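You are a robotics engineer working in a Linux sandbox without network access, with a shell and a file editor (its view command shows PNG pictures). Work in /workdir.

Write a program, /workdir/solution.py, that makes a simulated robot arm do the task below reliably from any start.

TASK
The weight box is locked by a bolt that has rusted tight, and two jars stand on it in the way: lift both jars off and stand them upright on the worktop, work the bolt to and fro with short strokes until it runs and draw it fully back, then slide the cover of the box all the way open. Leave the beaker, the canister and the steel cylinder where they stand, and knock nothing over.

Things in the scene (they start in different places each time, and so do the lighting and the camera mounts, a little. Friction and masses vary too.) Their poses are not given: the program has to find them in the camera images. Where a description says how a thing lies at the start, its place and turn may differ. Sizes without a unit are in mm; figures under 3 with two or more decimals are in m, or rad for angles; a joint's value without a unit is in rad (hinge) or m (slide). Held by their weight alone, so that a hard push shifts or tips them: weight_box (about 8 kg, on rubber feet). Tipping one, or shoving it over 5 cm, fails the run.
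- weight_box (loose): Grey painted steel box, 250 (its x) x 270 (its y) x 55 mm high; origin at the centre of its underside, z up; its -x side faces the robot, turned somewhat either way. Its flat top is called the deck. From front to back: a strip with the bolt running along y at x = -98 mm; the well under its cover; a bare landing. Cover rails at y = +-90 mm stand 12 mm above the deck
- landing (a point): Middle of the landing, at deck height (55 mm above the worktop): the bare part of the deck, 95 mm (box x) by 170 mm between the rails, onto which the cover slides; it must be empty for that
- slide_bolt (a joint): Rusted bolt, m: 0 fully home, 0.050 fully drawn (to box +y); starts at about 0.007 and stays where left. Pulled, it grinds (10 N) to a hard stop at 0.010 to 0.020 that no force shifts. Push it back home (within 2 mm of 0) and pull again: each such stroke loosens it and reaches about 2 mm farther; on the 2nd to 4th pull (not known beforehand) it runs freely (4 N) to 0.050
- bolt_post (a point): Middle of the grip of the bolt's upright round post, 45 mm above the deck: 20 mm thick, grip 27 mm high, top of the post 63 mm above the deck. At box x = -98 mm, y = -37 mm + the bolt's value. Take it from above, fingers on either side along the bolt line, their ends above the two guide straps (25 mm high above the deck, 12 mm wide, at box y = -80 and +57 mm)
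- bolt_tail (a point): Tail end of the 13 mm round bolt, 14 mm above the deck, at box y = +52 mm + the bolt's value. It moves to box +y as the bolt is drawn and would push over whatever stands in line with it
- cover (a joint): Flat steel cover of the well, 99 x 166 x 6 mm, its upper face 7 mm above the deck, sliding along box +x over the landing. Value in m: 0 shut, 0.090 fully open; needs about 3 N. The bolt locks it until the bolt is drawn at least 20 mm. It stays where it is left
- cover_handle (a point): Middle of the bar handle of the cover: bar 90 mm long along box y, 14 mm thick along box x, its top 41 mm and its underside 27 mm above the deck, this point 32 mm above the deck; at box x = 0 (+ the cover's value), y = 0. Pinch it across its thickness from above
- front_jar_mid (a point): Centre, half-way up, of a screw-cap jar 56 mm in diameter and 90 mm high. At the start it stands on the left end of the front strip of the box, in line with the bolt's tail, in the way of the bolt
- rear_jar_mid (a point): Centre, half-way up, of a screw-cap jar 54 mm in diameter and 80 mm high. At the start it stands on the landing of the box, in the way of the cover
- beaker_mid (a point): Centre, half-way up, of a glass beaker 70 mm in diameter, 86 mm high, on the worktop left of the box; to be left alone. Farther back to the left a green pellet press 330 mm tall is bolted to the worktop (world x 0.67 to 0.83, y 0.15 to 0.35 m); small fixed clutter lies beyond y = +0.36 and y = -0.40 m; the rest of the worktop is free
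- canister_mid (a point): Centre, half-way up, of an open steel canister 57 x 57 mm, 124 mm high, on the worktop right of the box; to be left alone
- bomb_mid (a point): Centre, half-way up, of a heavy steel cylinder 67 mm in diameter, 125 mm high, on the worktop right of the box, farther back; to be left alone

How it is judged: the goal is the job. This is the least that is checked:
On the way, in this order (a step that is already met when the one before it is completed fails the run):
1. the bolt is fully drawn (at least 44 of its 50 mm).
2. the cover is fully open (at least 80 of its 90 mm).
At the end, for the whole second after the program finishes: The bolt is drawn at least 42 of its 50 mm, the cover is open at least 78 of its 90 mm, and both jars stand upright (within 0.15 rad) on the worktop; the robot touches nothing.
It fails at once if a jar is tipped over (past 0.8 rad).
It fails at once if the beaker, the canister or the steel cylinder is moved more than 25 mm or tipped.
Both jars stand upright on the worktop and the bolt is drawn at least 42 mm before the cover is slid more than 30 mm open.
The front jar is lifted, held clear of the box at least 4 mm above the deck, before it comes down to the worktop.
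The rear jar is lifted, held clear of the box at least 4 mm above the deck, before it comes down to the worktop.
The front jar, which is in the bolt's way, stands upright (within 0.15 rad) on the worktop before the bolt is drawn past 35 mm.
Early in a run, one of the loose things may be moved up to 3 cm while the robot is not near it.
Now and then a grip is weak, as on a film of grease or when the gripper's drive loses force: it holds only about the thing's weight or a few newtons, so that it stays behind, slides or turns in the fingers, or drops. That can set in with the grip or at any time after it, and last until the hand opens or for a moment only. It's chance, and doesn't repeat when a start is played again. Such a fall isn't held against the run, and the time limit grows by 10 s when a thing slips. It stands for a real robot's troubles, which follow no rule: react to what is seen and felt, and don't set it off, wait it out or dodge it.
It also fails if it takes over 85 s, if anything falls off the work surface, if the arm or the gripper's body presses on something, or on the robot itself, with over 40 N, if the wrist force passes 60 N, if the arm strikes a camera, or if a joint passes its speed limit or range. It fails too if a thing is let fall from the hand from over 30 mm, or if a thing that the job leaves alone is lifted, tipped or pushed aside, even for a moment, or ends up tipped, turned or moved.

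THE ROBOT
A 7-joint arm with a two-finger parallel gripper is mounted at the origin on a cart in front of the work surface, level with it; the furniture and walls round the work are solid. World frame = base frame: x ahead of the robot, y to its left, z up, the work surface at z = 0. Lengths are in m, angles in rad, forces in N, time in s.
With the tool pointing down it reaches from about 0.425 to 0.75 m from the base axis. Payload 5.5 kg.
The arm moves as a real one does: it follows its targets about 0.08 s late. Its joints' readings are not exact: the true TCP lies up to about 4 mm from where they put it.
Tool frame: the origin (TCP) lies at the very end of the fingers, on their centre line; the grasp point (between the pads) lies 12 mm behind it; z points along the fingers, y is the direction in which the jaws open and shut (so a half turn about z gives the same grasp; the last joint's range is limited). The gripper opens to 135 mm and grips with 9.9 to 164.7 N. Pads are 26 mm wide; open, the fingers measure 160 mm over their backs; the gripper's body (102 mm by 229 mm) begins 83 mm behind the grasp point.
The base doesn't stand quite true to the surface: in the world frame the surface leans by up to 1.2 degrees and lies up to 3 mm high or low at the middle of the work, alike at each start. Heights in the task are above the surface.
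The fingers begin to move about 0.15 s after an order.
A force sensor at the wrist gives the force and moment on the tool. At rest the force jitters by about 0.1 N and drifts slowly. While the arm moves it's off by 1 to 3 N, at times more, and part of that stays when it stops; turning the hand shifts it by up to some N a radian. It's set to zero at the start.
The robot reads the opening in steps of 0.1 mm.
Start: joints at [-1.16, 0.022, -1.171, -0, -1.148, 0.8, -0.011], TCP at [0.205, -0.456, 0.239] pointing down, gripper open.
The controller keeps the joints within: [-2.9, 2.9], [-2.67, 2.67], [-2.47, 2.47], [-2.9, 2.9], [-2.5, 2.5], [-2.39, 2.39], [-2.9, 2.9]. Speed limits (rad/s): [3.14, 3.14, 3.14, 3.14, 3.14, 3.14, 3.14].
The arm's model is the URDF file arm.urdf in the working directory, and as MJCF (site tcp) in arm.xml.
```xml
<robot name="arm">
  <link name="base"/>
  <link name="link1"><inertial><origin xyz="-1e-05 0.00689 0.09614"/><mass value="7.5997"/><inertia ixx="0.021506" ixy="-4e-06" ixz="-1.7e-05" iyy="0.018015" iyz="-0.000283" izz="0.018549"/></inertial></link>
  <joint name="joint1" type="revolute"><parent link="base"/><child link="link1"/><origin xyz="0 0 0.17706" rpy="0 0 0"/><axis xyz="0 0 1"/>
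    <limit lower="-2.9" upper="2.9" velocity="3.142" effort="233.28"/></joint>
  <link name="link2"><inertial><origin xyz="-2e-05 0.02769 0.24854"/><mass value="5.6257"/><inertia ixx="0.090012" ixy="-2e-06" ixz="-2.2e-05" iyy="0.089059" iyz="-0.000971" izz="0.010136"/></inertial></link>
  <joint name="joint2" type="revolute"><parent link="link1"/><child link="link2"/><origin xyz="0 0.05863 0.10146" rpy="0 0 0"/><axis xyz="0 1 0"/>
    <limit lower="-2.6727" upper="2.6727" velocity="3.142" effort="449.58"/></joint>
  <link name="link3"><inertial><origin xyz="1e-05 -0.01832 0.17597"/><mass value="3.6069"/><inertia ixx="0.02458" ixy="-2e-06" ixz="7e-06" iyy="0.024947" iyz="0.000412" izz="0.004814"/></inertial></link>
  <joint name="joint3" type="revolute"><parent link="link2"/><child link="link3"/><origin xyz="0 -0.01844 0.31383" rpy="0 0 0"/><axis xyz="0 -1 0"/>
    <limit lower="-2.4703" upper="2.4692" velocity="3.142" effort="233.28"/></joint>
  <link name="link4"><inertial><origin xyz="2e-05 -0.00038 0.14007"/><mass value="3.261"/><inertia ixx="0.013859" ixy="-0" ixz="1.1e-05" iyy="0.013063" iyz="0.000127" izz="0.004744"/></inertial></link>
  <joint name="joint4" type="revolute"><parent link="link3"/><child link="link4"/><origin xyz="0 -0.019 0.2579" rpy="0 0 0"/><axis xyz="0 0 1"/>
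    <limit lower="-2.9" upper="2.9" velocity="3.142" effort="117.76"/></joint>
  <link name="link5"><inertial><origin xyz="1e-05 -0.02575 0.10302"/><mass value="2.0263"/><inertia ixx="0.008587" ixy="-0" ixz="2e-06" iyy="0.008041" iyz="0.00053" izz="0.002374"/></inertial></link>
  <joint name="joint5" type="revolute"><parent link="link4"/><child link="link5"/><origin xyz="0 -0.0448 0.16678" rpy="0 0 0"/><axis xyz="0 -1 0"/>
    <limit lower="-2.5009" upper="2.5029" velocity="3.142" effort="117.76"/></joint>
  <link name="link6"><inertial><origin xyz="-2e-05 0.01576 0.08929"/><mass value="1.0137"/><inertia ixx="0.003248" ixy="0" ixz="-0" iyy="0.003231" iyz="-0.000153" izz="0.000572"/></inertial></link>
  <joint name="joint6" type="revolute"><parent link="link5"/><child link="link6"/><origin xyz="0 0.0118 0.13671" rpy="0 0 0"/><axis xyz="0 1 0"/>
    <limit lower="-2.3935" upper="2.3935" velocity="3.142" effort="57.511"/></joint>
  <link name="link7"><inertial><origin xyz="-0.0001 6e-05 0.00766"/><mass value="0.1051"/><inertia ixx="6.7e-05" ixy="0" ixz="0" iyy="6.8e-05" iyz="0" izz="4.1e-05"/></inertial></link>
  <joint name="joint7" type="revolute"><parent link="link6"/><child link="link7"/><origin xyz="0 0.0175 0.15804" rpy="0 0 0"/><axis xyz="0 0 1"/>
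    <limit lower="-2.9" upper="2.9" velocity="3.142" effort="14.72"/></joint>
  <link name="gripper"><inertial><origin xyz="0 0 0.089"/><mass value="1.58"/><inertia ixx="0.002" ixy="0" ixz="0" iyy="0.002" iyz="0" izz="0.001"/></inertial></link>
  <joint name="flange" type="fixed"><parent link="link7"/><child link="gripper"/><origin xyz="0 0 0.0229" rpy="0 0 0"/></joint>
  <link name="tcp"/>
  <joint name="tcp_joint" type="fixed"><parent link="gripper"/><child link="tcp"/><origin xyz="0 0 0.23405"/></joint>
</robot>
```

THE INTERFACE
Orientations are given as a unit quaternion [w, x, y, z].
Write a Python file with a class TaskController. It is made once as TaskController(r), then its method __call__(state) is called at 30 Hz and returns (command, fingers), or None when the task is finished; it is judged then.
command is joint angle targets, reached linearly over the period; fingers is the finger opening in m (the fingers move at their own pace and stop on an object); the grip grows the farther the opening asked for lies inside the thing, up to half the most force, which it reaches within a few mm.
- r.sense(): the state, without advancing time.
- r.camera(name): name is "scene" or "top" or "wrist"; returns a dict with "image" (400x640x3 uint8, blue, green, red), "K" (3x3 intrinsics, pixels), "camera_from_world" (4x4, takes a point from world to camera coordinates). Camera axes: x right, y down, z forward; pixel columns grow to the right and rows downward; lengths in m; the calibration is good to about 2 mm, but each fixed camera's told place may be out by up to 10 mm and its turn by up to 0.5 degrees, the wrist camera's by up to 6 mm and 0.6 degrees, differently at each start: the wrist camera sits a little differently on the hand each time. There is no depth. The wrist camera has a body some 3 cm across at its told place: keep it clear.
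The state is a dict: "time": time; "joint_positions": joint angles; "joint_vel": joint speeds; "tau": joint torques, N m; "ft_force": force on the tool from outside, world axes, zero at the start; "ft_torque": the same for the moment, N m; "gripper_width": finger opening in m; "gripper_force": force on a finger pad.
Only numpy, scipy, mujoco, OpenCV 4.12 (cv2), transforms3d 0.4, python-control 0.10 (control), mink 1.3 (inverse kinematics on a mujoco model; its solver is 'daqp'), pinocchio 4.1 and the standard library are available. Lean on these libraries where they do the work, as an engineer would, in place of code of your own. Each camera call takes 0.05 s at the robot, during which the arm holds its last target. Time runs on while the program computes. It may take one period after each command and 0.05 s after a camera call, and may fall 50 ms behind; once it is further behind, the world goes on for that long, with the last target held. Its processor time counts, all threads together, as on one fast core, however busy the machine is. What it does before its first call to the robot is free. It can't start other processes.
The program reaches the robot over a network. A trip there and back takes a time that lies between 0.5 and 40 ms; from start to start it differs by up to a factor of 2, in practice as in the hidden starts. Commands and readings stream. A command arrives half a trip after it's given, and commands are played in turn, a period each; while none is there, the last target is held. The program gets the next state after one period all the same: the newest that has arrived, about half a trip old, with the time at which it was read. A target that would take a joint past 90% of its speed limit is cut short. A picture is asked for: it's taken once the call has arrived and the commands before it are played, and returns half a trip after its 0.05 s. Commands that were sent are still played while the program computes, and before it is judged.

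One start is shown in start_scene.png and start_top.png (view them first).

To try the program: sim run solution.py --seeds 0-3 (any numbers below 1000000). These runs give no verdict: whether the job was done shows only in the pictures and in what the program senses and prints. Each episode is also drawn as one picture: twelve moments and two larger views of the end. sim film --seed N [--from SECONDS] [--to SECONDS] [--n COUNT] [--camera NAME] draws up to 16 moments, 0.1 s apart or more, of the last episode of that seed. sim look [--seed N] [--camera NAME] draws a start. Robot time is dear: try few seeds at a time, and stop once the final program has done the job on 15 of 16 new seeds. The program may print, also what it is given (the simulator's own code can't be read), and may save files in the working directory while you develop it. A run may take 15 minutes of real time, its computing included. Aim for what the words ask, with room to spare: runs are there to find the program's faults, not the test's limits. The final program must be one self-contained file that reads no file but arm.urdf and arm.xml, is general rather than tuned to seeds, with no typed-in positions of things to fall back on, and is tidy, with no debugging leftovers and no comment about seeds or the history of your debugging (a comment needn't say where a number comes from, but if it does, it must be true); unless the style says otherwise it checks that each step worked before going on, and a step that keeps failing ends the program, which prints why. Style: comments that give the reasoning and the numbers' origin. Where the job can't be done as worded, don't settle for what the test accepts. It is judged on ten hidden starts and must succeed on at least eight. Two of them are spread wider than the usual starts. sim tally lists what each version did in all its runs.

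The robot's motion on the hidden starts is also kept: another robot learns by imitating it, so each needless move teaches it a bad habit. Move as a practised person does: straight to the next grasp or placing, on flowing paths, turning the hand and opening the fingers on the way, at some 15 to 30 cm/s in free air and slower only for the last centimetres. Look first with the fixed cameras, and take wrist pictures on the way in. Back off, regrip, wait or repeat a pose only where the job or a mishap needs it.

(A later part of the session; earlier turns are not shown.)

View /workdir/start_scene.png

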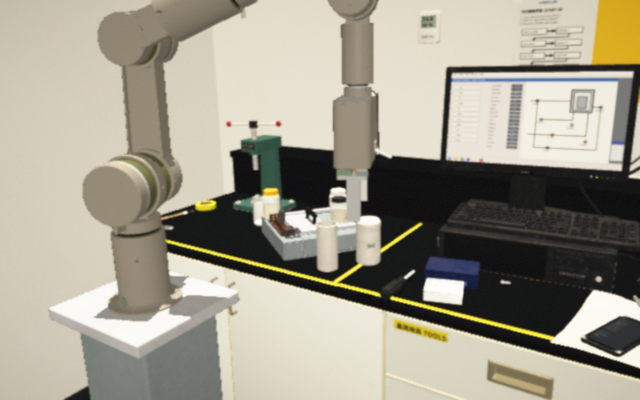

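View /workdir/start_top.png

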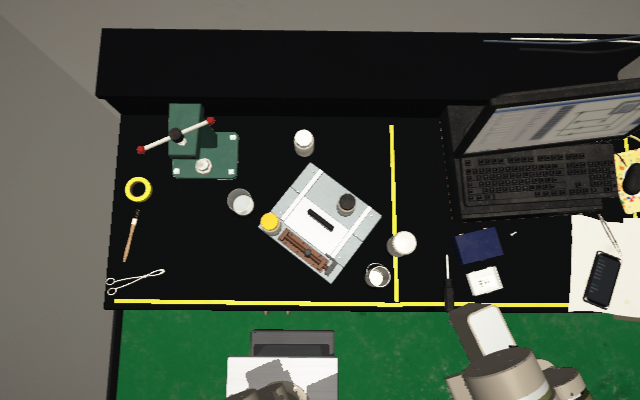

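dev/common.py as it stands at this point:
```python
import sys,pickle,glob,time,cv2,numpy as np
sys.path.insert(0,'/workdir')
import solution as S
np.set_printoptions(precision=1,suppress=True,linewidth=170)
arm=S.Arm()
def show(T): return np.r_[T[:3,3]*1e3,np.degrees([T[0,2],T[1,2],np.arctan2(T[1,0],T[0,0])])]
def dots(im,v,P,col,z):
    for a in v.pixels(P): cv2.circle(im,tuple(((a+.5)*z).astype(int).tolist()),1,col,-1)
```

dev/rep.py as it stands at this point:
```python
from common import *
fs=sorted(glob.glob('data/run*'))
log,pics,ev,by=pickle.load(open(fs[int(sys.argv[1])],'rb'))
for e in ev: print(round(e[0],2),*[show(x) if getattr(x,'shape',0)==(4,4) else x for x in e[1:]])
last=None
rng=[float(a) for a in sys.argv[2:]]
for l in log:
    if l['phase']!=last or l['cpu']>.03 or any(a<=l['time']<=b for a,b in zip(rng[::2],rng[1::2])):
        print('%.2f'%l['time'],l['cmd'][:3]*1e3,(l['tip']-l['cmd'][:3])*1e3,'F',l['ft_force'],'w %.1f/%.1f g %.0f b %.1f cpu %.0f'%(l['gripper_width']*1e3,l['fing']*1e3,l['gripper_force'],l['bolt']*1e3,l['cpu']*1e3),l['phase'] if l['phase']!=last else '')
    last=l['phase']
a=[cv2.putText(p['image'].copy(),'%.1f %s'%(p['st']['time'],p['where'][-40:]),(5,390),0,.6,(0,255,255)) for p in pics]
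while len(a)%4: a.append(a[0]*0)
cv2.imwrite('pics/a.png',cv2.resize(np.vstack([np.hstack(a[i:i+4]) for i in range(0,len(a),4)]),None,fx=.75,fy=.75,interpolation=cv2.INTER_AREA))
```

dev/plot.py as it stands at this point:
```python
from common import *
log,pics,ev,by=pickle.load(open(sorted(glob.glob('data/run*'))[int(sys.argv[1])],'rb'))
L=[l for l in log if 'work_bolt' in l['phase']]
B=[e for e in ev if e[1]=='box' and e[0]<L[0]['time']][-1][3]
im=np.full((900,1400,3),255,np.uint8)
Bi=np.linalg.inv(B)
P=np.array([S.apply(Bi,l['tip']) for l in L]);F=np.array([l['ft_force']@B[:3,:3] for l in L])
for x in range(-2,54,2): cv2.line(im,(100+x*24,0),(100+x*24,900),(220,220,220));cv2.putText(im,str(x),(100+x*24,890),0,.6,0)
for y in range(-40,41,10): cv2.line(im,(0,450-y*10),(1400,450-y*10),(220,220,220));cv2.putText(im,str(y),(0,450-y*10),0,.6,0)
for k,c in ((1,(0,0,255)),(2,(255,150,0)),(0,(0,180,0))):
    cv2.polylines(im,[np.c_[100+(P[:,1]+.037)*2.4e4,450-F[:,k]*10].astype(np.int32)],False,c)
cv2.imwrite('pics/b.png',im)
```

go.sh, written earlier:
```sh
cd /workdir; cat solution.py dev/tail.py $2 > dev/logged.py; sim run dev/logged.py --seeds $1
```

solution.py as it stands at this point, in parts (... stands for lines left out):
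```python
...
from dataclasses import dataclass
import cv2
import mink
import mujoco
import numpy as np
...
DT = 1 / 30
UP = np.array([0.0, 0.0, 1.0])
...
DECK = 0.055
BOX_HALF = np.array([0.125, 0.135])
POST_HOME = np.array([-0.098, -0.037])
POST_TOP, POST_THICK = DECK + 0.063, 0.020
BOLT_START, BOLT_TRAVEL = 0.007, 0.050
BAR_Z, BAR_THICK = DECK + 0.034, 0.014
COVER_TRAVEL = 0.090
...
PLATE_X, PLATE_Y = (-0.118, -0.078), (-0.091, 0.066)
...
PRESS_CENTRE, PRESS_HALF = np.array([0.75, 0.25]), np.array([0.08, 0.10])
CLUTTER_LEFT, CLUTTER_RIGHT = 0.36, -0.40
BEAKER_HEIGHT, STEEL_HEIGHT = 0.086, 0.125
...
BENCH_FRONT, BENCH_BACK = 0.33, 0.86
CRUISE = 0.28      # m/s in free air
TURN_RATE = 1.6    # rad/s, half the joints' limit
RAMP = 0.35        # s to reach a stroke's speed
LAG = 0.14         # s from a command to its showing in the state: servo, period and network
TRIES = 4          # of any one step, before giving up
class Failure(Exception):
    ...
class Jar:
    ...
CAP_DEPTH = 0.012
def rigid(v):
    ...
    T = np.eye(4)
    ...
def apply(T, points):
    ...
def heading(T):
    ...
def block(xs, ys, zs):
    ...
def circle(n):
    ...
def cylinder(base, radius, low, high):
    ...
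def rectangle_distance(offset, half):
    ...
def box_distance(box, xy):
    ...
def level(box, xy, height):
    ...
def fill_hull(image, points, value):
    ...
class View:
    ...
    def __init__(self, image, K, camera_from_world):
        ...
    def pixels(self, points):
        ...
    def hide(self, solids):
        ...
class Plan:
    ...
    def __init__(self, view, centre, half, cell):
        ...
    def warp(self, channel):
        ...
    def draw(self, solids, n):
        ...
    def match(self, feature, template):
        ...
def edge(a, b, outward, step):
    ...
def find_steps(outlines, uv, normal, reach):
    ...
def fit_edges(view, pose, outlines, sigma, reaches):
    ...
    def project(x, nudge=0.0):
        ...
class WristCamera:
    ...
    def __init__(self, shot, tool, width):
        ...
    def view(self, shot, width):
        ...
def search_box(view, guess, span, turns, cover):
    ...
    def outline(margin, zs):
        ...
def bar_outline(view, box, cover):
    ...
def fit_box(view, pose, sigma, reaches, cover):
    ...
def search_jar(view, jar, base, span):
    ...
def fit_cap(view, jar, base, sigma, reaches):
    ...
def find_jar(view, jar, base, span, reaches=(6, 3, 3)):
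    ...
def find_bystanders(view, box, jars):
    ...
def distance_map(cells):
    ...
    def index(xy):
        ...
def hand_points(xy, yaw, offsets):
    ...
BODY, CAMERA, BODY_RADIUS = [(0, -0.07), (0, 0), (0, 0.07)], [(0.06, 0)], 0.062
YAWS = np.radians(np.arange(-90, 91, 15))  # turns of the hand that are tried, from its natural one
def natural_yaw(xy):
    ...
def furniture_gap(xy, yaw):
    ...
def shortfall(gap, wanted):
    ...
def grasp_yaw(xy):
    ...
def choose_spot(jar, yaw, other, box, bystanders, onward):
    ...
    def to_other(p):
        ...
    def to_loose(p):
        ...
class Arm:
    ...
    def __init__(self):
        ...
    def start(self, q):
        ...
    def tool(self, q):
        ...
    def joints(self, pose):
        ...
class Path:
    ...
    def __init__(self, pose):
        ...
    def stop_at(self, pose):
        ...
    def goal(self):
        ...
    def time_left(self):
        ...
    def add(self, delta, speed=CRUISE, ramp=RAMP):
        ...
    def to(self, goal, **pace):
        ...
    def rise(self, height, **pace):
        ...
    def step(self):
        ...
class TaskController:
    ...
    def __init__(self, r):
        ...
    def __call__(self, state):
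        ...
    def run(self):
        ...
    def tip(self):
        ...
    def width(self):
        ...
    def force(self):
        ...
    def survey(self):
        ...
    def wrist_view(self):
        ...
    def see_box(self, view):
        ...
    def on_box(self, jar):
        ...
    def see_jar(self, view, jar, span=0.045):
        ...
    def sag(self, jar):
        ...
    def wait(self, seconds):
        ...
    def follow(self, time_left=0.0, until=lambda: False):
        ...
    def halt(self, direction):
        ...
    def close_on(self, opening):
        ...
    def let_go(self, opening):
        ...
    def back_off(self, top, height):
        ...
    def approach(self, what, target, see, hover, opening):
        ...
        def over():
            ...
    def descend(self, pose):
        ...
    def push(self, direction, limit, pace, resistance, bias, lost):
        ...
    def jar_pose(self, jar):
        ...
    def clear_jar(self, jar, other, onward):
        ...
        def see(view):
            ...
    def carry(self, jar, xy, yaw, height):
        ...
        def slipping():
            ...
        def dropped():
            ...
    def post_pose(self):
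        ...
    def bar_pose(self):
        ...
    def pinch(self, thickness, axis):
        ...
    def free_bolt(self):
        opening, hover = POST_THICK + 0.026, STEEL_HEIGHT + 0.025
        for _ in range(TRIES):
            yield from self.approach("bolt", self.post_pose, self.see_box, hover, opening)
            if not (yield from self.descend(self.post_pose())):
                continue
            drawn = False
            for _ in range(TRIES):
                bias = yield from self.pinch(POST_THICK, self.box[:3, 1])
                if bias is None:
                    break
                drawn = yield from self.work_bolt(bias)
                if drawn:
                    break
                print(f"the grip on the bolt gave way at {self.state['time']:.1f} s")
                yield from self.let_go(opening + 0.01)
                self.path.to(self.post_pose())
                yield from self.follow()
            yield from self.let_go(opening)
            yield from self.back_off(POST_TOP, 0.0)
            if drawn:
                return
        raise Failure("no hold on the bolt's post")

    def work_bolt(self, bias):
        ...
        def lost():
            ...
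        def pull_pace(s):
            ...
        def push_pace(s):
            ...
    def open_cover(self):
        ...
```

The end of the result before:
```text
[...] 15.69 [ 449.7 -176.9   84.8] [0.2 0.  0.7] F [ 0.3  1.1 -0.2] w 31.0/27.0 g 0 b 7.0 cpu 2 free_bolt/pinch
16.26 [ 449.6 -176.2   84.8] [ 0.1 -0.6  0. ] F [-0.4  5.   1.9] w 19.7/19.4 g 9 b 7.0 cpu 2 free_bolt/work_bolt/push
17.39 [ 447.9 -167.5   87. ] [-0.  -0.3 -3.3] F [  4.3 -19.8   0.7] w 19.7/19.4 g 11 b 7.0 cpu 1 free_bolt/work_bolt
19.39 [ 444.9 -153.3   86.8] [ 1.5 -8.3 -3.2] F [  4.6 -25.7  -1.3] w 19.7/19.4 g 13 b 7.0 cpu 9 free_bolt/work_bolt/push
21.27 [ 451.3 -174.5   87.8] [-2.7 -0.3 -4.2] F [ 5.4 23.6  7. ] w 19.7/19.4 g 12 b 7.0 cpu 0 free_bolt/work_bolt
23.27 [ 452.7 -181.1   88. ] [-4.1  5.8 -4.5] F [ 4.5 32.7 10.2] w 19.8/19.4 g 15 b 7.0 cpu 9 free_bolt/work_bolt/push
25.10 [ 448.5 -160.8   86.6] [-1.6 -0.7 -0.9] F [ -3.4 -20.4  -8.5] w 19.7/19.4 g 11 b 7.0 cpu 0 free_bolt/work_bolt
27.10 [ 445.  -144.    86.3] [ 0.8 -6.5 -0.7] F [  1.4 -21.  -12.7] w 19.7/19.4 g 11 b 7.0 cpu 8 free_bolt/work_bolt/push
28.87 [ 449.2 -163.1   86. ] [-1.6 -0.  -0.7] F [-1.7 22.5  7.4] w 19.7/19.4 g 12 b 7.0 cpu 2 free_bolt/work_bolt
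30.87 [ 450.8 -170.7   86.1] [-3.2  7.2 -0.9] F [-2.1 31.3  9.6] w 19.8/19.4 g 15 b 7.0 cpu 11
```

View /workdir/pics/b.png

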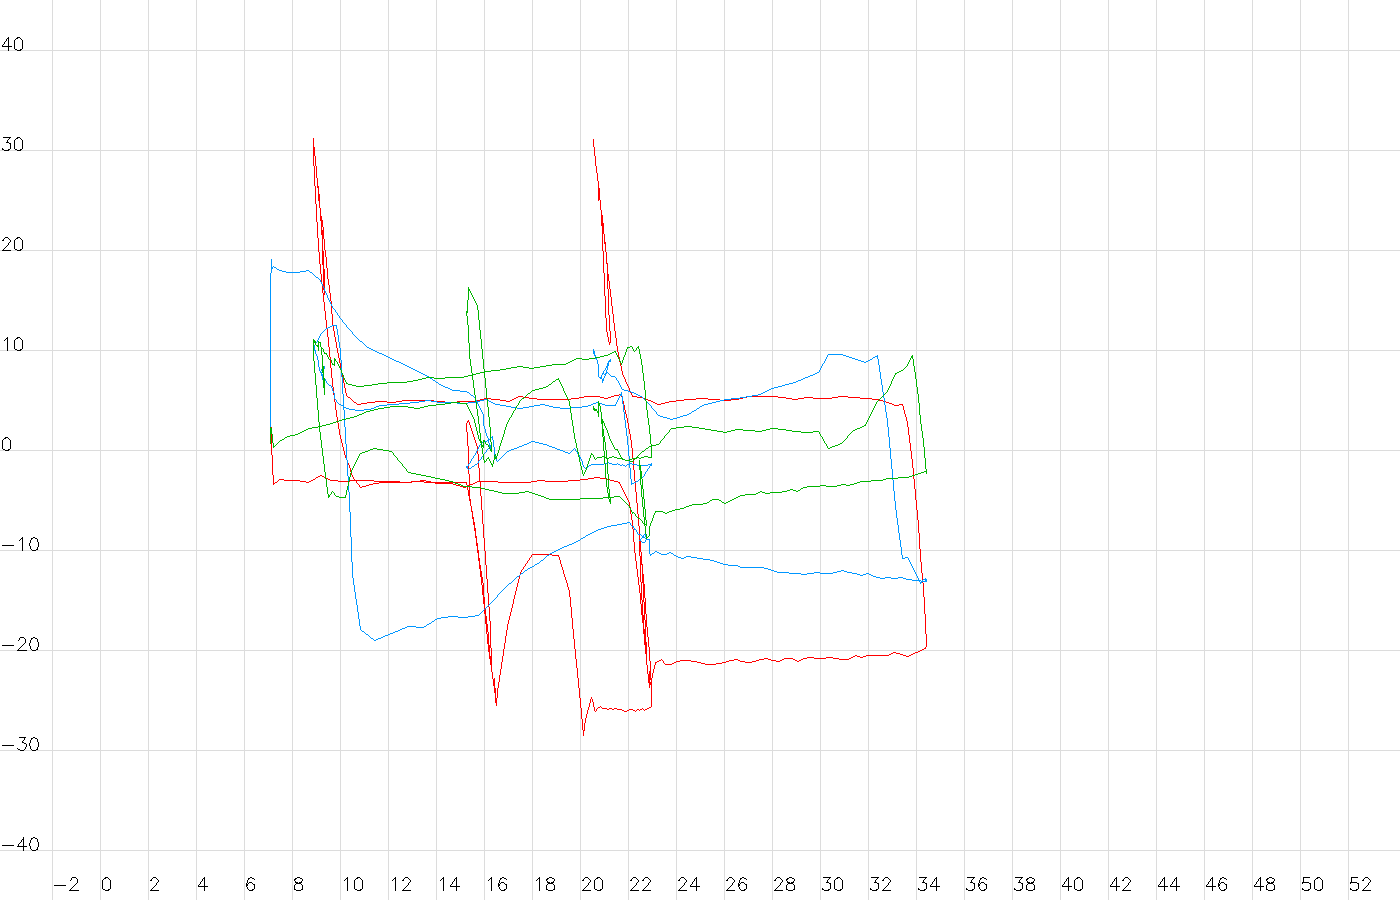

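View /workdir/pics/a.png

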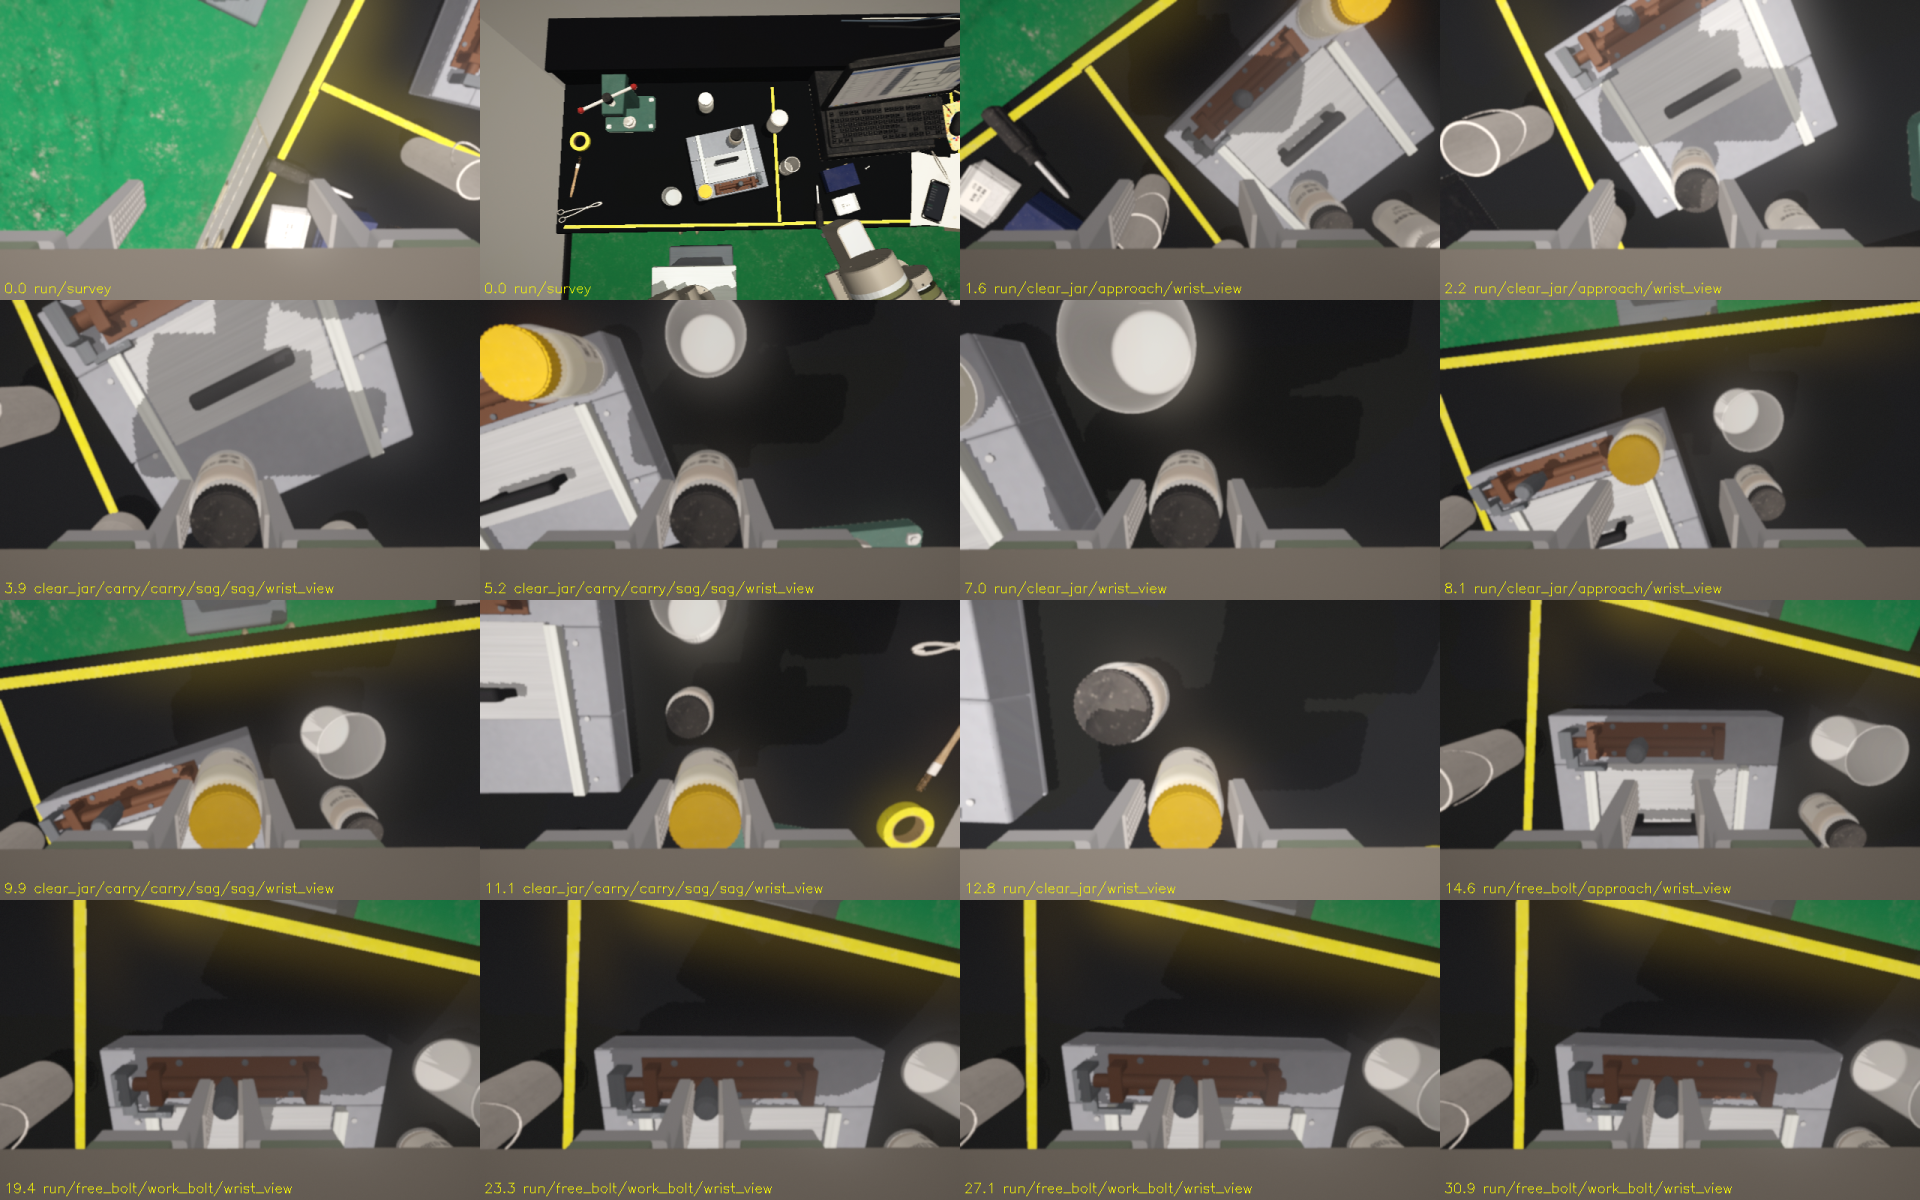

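```bash
cd /workdir; cat > dev/ts.py <<'E'
from common import *
log,pics,ev,by=pickle.load(open(sorted(glob.glob('data/run*'))[int(sys.argv[1])],'rb'))
a,b,k=float(sys.argv[2]),float(sys.argv[3]),int(sys.argv[4])
B=[e for e in ev if e[1]=='box' and e[0]<a][-1][3];Bi=np.linalg.inv(B);o=np.array([-.098,-.037,.055])
for l in [l for l in log if a<=l['time']<=b][::k]:
    print('%.2f'%l['time'],'cmd',(S.apply(Bi,l['cmd'][:3])-o)*1e3,'tip',(S.apply(Bi,l['tip'])-o)*1e3,'F',l['ft_force']@B[:3,:3],'M',l['ft_torque']@B[:3,:3]*10,'w %.1f g %.0f'%(l['gripper_width']*1e3,l['gripper_force']))
E
ls data; python dev/ts.py -1 16.9 18.6 1; echo; python dev/ts.py -1 20.8 22.4 2
python - <<'E'
import sys;sys.path.insert(0,'dev')
from common import *
log,pics,ev,by=pickle.load(open(sorted(glob.glob('data/run*'))[-1],'rb'))
a=[cv2.resize((255*(p['image'][160:310,110:530]/255)**.7).astype(np.uint8),None,fx=3.2,fy=3.2,interpolation=cv2.INTER_CUBIC) for p in pics[-4:-1]]
cv2.imwrite('pics/b.png',np.vstack(a))
E
```

View /workdir/pics/b.png

```text
run_1799220074611940998.pkl
run_1799220286309315075.pkl
run_1799220452881051388.pkl
sv_1799219480533821862.pkl
sv_1799219482682397724.pkl
sv_1799219484959047235.pkl
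16.93 cmd [-0.  17.7 36. ] tip [-0.2 12.2 32.8] F [ 4.3 -3.2  9. ] M [-11.2  -8.9  -0.3] w 19.7 g 10
16.96 cmd [ 0.  18.2 36.1] tip [-0.2 12.7 32.8] F [ 4.3 -3.2  8.6] M [-11.3  -9.3  -0.4] w 19.7 g 10
16.99 cmd [ 0.  18.7 36.1] tip [-0.2 13.2 32.8] F [ 4.2 -3.2  7.9] M [-11.3  -9.6  -0.3] w 19.7 g 10
17.02 cmd [ 0.  19.2 36.2] tip [-0.2 13.7 32.9] F [ 4.5 -3.3  7.2] M [-11.3  -9.8  -0.3] w 19.7 g 10
17.06 cmd [ 0.  19.7 36.2] tip [-0.2 14.2 32.9] F [ 4.5 -3.3  6.5] M [-11.3 -10.   -0.3] w 19.7 g 10
17.09 cmd [ 0.  20.2 36.3] tip [-0.2 14.7 32.9] F [ 4.7 -3.2  6. ] M [-11.3 -10.3  -0.2] w 19.7 g 10
17.12 cmd [ 0.1 20.7 36.3] tip [-0.2 15.3 32.9] F [ 4.7 -3.3  5.8] M [-12.7 -10.2  -0.4] w 19.7 g 10
17.16 cmd [ 0.1 21.2 36.3] tip [-0.1 15.6 32.9] F [ 2.9 -7.5  5.3] M [-23.   -5.3  -0.3] w 19.7 g 10
17.19 cmd [ 0.1 21.7 36.3] tip [-0.1 15.8 32.9] F [  1.  -11.2   4.4] M [-32.2  -0.9  -0.5] w 19.7 g 10
17.23 cmd [ 0.1 22.2 36.3] tip [-0.  16.  32.9] F [  0.2 -13.6   3.6] M [-38.1   1.   -0.7] w 19.7 g 11
17.26 cmd [ 0.1 22.7 36.3] tip [-0.1 16.  33. ] F [  1.  -13.9   2.7] M [-37.8  -1.3  -0.6] w 19.7 g 10
17.29 cmd [ 0.1 23.2 36.3] tip [-0. 16. 33.] F [  0.9 -15.4   2.2] M [-41.3  -0.7  -0.5] w 19.7 g 11
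17.32 cmd [ 0.1 23.7 36.3] tip [-0.  16.1 33. ] F [  0.6 -16.9   1.5] M [-45.2  -0.   -0.5] w 19.7 g 11
17.36 cmd [ 0.1 24.2 36.3] tip [-0.  16.2 33. ] F [  0.4 -18.7   1. ] M [-49.1   0.7  -0.6] w 19.7 g 11
17.39 cmd [ 0.1 16.5 36.3] tip [-0.  16.2 33. ] F [  0.2 -20.3   0.4] M [-52.8   1.3  -0.7] w 19.7 g 11
17.43 cmd [ 0.1 16.8 36.3] tip [ 0.  16.3 33. ] F [ -0.1 -21.7  -0.1] M [-56.4   1.9  -0.7] w 19.7 g 12
17.46 cmd [ 0.1 17.2 36.3] tip [-0.  16.3 33. ] F [  1.9 -17.8   0.4] M [-48.3  -2.3  -0.4] w 19.7 g 11
17.49 cmd [ 0.1 17.7 36.3] tip [-0.3 15.7 33. ] F [14.4  0.3 -1.3] M [ -1.1 -33.5  -0.4] w 19.7 g 9
17.52 cmd [ 0.1 18.2 36.3] tip [-0.5 15.4 33. ] F [16.2  3.  -1.9] M [  4.9 -38.8  -0.6] w 19.7 g 9
17.56 cmd [ 0.1 18.7 36.3] tip [-0.4 15.3 33. ] F [13.8  2.8 -1.8] M [  3.4 -31.9  -0.8] w 19.6 g 9
17.59 cmd [ 0.1 19.2 36.3] tip [-0.4 15.3 33. ] F [13.8  2.5 -1.7] M [  2.8 -32.1  -0.8] w 19.6 g 9
17.62 cmd [ 0.1 19.7 36.3] tip [-0.4 15.3 33. ] F [13.7  2.5 -1.6] M [  2.9 -32.2  -0.8] w 19.6 g 9
17.66 cmd [ 0.1 20.2 36.3] tip [-0.4 15.3 33. ] F [13.7  2.5 -1.7] M [  3.  -32.3  -0.8] w 19.6 g 9
17.69 cmd [ 0.1 20.7 36.3] tip [-0.4 15.3 33. ] F [13.8  2.6 -1.7] M [  2.9 -32.2  -0.8] w 19.6 g 9
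17.73 cmd [ 0.1 21.2 36.3] tip [-0.4 15.3 33. ] F [12.1 -0.3 -1.5] M [ -4.6 -27.6  -1. ] w 19.6 g 9
17.76 cmd [ 0.1 21.7 36.3] tip [-0.3 15.4 33. ] F [ 9.5 -4.6 -1.4] M [-14.8 -21.4  -0.8] w 19.6 g 9
17.79 cmd [ 0.1 22.2 36.3] tip [-0.3 15.5 33. ] F [ 7.4 -6.6 -0.9] M [-19.6 -16.2  -0.7] w 19.6 g 9
17.82 cmd [ 0.1 22.7 36.3] tip [-0.3 15.6 33. ] F [ 5.1 -8.4 -0.4] M [-24.2 -10.7  -0.8] w 19.7 g 10
17.86 cmd [ 0.1 23.2 36.3] tip [-0.2 15.8 33. ] F [  3.  -10.7   0.3] M [-29.8  -4.7  -0.8] w 19.7 g 10
17.89 cmd [ 0.1 23.7 36.3] tip [-0.1 15.9 33. ] F [  0.5 -13.    0.6] M [-35.6   0.9  -0.8] w 19.7 g 10
17.93 cmd [ 0.1 24.1 36.3] tip [-0.1 16.  33. ] F [ -1.3 -15.9   0.9] M [-42.5   5.3  -1. ] w 19.7 g 11
17.96 cmd [ 0.1 24.4 36.3] tip [-0.1 16.2 33. ] F [ -0.8 -19.8   0.9] M [-52.6   3.5  -1. ] w 19.7 g 12
17.99 cmd [ 0.1 24.6 36.3] tip [-0.1 16.3 33. ] F [ -1.7 -22.6   1.4] M [-59.1   5.5  -1. ] w 19.7 g 12
18.02 cmd [ 0.1 24.8 36.3] tip [-0.1 16.5 33.1] F [ -0.4 -24.6  -0.7] M [-64.3   2.8  -0.9] w 19.7 g 13
18.06 cmd [ 0.1 25.  36.3] tip [-0.1 16.4 33. ] F [ -0.7 -22.9  -0.5] M [-59.6   3.7  -0.8] w 19.7 g 12
18.09 cmd [ 0.1 25.1 36.3] tip [-0.1 16.4 33. ] F [ -0.5 -23.8  -0.4] M [-61.5   3.   -0.9] w 19.7 g 13
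18.12 cmd [ 0.1 25.3 36.3] tip [-0.1 16.5 33. ] F [ -0.7 -24.4  -0.7] M [-63.1   3.3  -1. ] w 19.7 g 13
18.16 cmd [ 0.1 25.4 36.3] tip [-0.1 16.5 33.1] F [ -0.8 -25.1  -0.9] M [-64.6   3.7  -1. ] w 19.7 g 13
18.19 cmd [ 0.1 25.5 36.3] tip [-0.1 16.5 33.1] F [ -0.8 -25.5  -0.9] M [-65.6   3.8  -1.2] w 19.7 g 13
18.23 cmd [ 0.1 25.7 36.3] tip [-0.1 16.6 33.1] F [ -0.4 -24.1  -1.2] M [-60.7   2.5  -1. ] w 19.7 g 12
18.26 cmd [ 0.1 26.1 36.3] tip [-0.2 17.  33. ] F [  2.7 -17.6  -0.1] M [-45.9  -4.2  -0.7] w 19.7 g 10
18.29 cmd [ 0.1 26.6 36.3] tip [-0.2 17.5 33. ] F [  4.9 -12.2   0.3] M [-33.  -10.1  -0.4] w 19.7 g 9
18.32 cmd [ 0.1 27.1 36.3] tip [-0.3 18.  33. ] F [  5.9 -10.5   0.9] M [-28.7 -12.7  -0.4] w 19.7 g 9
18.36 cmd [ 0.1 27.6 36.3] tip [-0.3 18.5 33. ] F [  6.2 -10.5   0.6] M [-28.4 -13.8  -0.4] w 19.7 g 9
18.39 cmd [ 0.1 28.1 36.3] tip [-0.3 19.1 33. ] F [  7.2 -10.5   0. ] M [-28.6 -15.3  -0.6] w 19.7 g 10
18.43 cmd [ 0.1 28.6 36.3] tip [-0.2 19.6 33. ] F [  4.8 -14.2  -0.3] M [-38.6 -10.4  -0.6] w 19.7 g 10
18.46 cmd [ 0.1 28.9 36.3] tip [-0.2 19.8 33. ] F [  1.3 -19.5   0.1] M [-50.7  -2.1  -0.8] w 19.7 g 11
18.49 cmd [ 0.1 29.1 36.3] tip [-0.1 19.9 33. ] F [ -0.5 -23.3  -0.5] M [-60.6   2.2  -0.9] w 19.7 g 13
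18.52 cmd [ 0.1 29.1 36.3] tip [-0.1 20.1 33. ] F [ -1.8 -26.4  -0.9] M [-68.2   5.5  -1.2] w 19.7 g 14
18.56 cmd [ 0.1 29.2 36.3] tip [-0.  20.2 33. ] F [ -2.6 -28.5  -1.6] M [-72.8   7.6  -1.3] w 19.7 g 15
18.59 cmd [ 0.1 29.2 36.3] tip [-0.  20.2 33. ] F [ -2.1 -27.   -1.8] M [-69.1   6.7  -1.2] w 19.7 g 14

20.80 cmd [ 1.3 10.8 36.7] tip [-0.6 12.2 32.9] F [6.7 4.8 4.5] M [  9.5 -15.4  -0.5] w 19.6 g 9
20.87 cmd [ 1.4  9.8 36.7] tip [-0.6 11.2 32.9] F [6.5 4.8 4.1] M [  9.5 -15.1  -0.4] w 19.6 g 9
20.93 cmd [ 1.5  8.8 36.8] tip [-0.6 10.3 32.9] F [6.7 5.4 4.1] M [ 11.  -15.   -0.5] w 19.7 g 9
21.00 cmd [ 1.6  7.8 36.8] tip [-0.7  9.8 32.9] F [ 9.2 11.5  5.1] M [ 25.2 -21.   -0.6] w 19.7 g 10
21.07 cmd [ 1.7  6.8 36.9] tip [-0.7  9.7 32.9] F [ 8.6 12.9  6. ] M [ 28.6 -19.7  -0.7] w 19.7 g 10
21.13 cmd [ 1.8  5.7 36.9] tip [-0.7  9.6 32.8] F [ 9.1 16.1  6.5] M [ 36.4 -21.   -0.6] w 19.7 g 11
21.20 cmd [ 1.9  4.7 37. ] tip [-0.7  9.4 32.8] F [ 9.6 19.   6.8] M [ 43.4 -21.9  -0.8] w 19.7 g 12
21.27 cmd [ 1.9  9.  37.1] tip [-0.7  9.3 32.8] F [10.  21.9  7.4] M [ 50.8 -22.9  -0.7] w 19.7 g 12
21.33 cmd [ 1.9  8.4 37.1] tip [-0.7  9.3 32.8] F [ 8.9 20.7  7. ] M [ 46.3 -20.2  -0.8] w 19.7 g 12
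21.40 cmd [ 1.9  7.4 37.1] tip [-0.6  9.4 32.8] F [ 5.8 15.6  8.3] M [ 35.2 -13.   -0.8] w 19.7 g 11
21.47 cmd [ 1.9  6.4 37.1] tip [-0.6  9.4 32.8] F [ 5.6 15.6  8.2] M [ 35.  -12.6  -0.6] w 19.7 g 11
21.53 cmd [ 1.9  5.4 37.1] tip [-0.6  9.4 32.8] F [ 5.6 15.6  8.3] M [ 34.9 -12.6  -0.6] w 19.7 g 11
21.60 cmd [ 1.9  4.4 37.1] tip [-0.6  9.3 32.8] F [ 6.5 17.3  8.2] M [ 39.3 -15.2  -0.8] w 19.7 g 12
21.67 cmd [ 1.9  3.9 37.1] tip [-0.7  9.2 32.8] F [10.8 23.6  7.7] M [ 54.9 -25.4  -0.9] w 19.7 g 13
21.73 cmd [ 1.9  3.5 37.1] tip [-0.7  9.1 32.8] F [10.8 25.   8.4] M [ 58.6 -25.7  -1.1] w 19.7 g 13
21.80 cmd [ 1.9  3.1 37.1] tip [-0.7  9.1 32.7] F [10.3 26.   8.9] M [ 60.6 -23.9  -1. ] w 19.7 g 14
21.87 cmd [ 1.9  2.9 37.1] tip [-0.7  9.1 32.7] F [10.3 26.9  9.3] M [ 63.3 -24.3  -1.1] w 19.7 g 14
21.93 cmd [ 1.9  2.6 37.1] tip [-0.7  9.  32.7] F [10.5 27.9  9.4] M [ 65.4 -24.6  -1.2] w 19.7 g 14
22.00 cmd [ 1.9  2.5 37.1] tip [-0.7  9.  32.7] F [10.5 28.5  9.6] M [ 67.1 -24.9  -1.2] w 19.7 g 15
22.07 cmd [ 1.9  2.3 37.1] tip [-0.7  9.  32.7] F [10.8 29.   9.9] M [ 68.4 -25.   -1.2] w 19.7 g 15
22.13 cmd [ 1.9  2.2 37.1] tip [-0.7  9.  32.7] F [10.8 29.5 10. ] M [ 69.5 -25.2  -1.2] w 19.8 g 15
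22.20 cmd [ 1.9  2.1 37.1] tip [-0.7  8.9 32.7] F [10.7 29.8 10.2] M [ 70.3 -25.2  -1.3] w 19.8 g 15
22.27 cmd [ 1.9  2.  37.1] tip [-0.7  8.9 32.7] F [10.9 30.  10.2] M [ 71.  -25.4  -1.2] w 19.8 g 15
22.33 cmd [ 1.9  2.  37.1] tip [-0.7  8.9 32.7] F [10.8 30.3 10.4] M [ 71.5 -25.5  -1.2] w 19.8 g 15
22.40 cmd [ 1.9  2.  37.1] tip [-0.7  8.9 32.7] F [10.8 30.5 10.3] M [ 71.9 -25.6  -1.2] w 19.8 g 15
```

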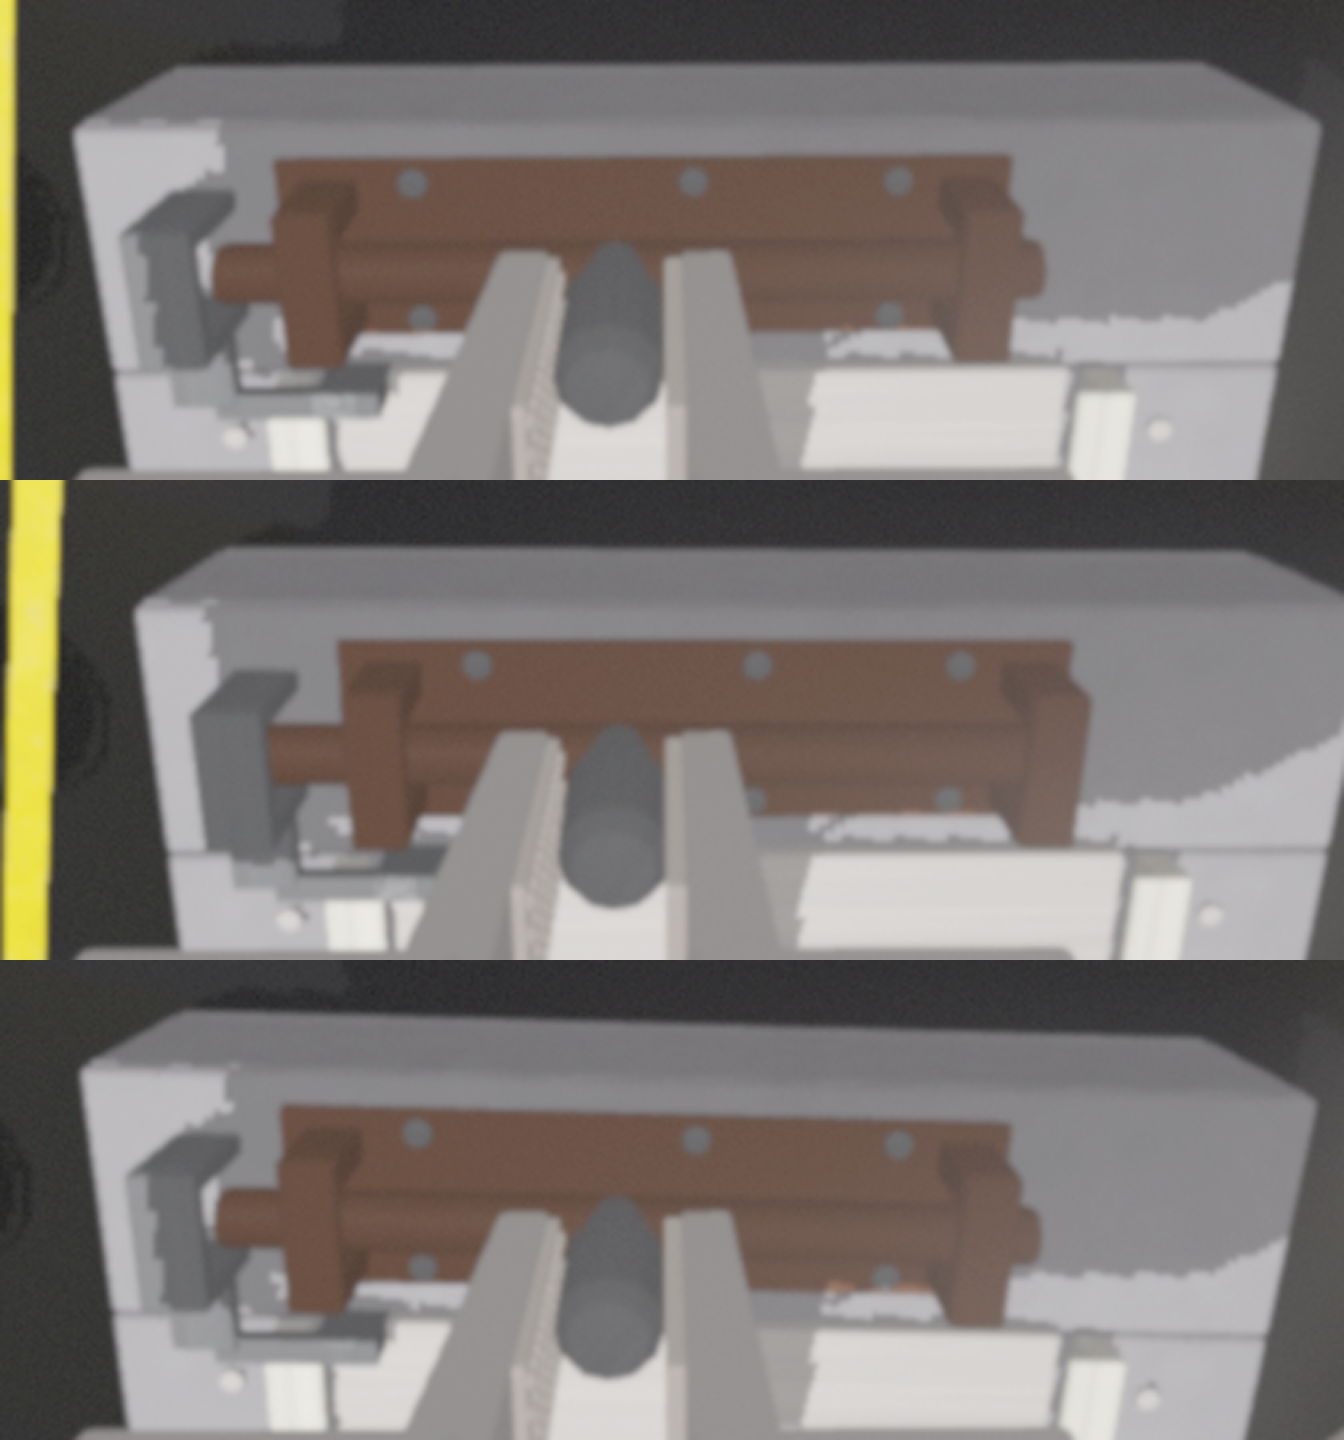

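```bash
cd /workdir; cat > dev/x1.py <<'E'
class TaskController(TaskController):
    def clear_jar(s,*a):
        return
        yield
    def work_bolt(s,bias):
        ax=s.box[:3,1]
        for sg,v,f in ((-1,.012,44),(1,.03,22),(-1,.08,30),(1,.03,22)):
            yield from s.push(sg*ax,.035,lambda x:v,f,bias,lambda:False)
            yield from s.wait(.2)
            s.wrist_view()
        raise Failure('probe')
E
sed -i 's/opening, hover = POST_THICK + 0.026, STEEL_HEIGHT + 0.025/opening, hover = POST_THICK + 0.026, STEEL_HEIGHT + 0.030/' solution.py
bash dev/go.sh 0-0 dev/x1.py; python dev/rep.py -1 | tail -12; python dev/plot.py -1
```

View /workdir/pics/b.png

```text
seed 0: ran (9.11 s)
  peaks (forces smoothed over 0.04 s; joint_speed as a share of its limit): {'wrist_N': 47.24, 'joint_speed': 0.21}
  printed:
    stopped at 7.7 s: probe
seed 0 drawn, picture: /workdir/pics/film_8_0.png
1 run
2.68 [409.6 -88.   83.6] [ 2.  -0.5  5.3] F [-1.1 -0.1 -1.6] w 46.0/28.0 g 0 b 7.0 cpu 0 free_bolt/pinch/follow
2.78 [409.6 -88.   83.4] [ 1.1 -0.3  1. ] F [-0.7  0.  -1.2] w 46.0/28.0 g 0 b 7.0 cpu 0 free_bolt/pinch/wait
2.98 [409.6 -88.   83.4] [ 0.6 -0.2  0.2] F [-0.9 -0.1  0. ] w 31.5/27.0 g 0 b 7.0 cpu 0 free_bolt/pinch
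3.55 [409.5 -88.2  83.4] [0.4 0.5 0.2] F [1.4 1.8 0.1] w 19.7/19.4 g 8 b 7.0 cpu 0 free_bolt/work_bolt/push
4.95 [407.2 -93.9  86.7] [ 0.2 -0.1 -3.3] F [16.2 41.7 12.4] w 19.9/19.4 g 22 b 7.0 cpu 0 free_bolt/work_bolt/wait
5.15 [407.5 -93.4  86.7] [ 0.3  1.2 -3.3] F [ 7.7 -2.1  5.8] w 19.7/19.4 g 9 b 7.0 cpu 8 free_bolt/work_bolt/push
6.03 [415.2 -77.9  87.2] [-1.2  0.5 -4. ] F [ -2.6 -23.3   5.2] w 19.7/19.4 g 12 b 7.0 cpu 1 free_bolt/work_bolt/wait
6.23 [415.  -78.4  87.2] [-1.1  0.2 -4. ] F [1.  0.9 3.2] w 19.6/19.4 g 9 b 7.0 cpu 12 free_bolt/work_bolt/push
6.64 [410.7 -88.8  87.1] [-1.   0.4 -3.8] F [ 5.  30.9 -3.5] w 19.7/19.4 g 16 b 7.0 cpu 0 free_bolt/work_bolt/wait
6.84 [410.9 -88.3  87.1] [-0.9  0.8 -3.5] F [  4.7  -3.9 -11.4] w 19.7/19.4 g 9 b 7.0 cpu 11 free_bolt/work_bolt/push
7.52 [415.7 -79.   85.4] [-1.8  0.8 -2.1] F [ -4.5 -24.3   0.3] w 19.7/19.4 g 12 b 7.0 cpu 0 free_bolt/work_bolt/wait
7.72 [415.7 -79.   85.4] [-2.1 -0.4 -2.1] F [-3.5  4.6 -0. ] w 19.6/19.4 g 9 b 7.0 cpu 8
```

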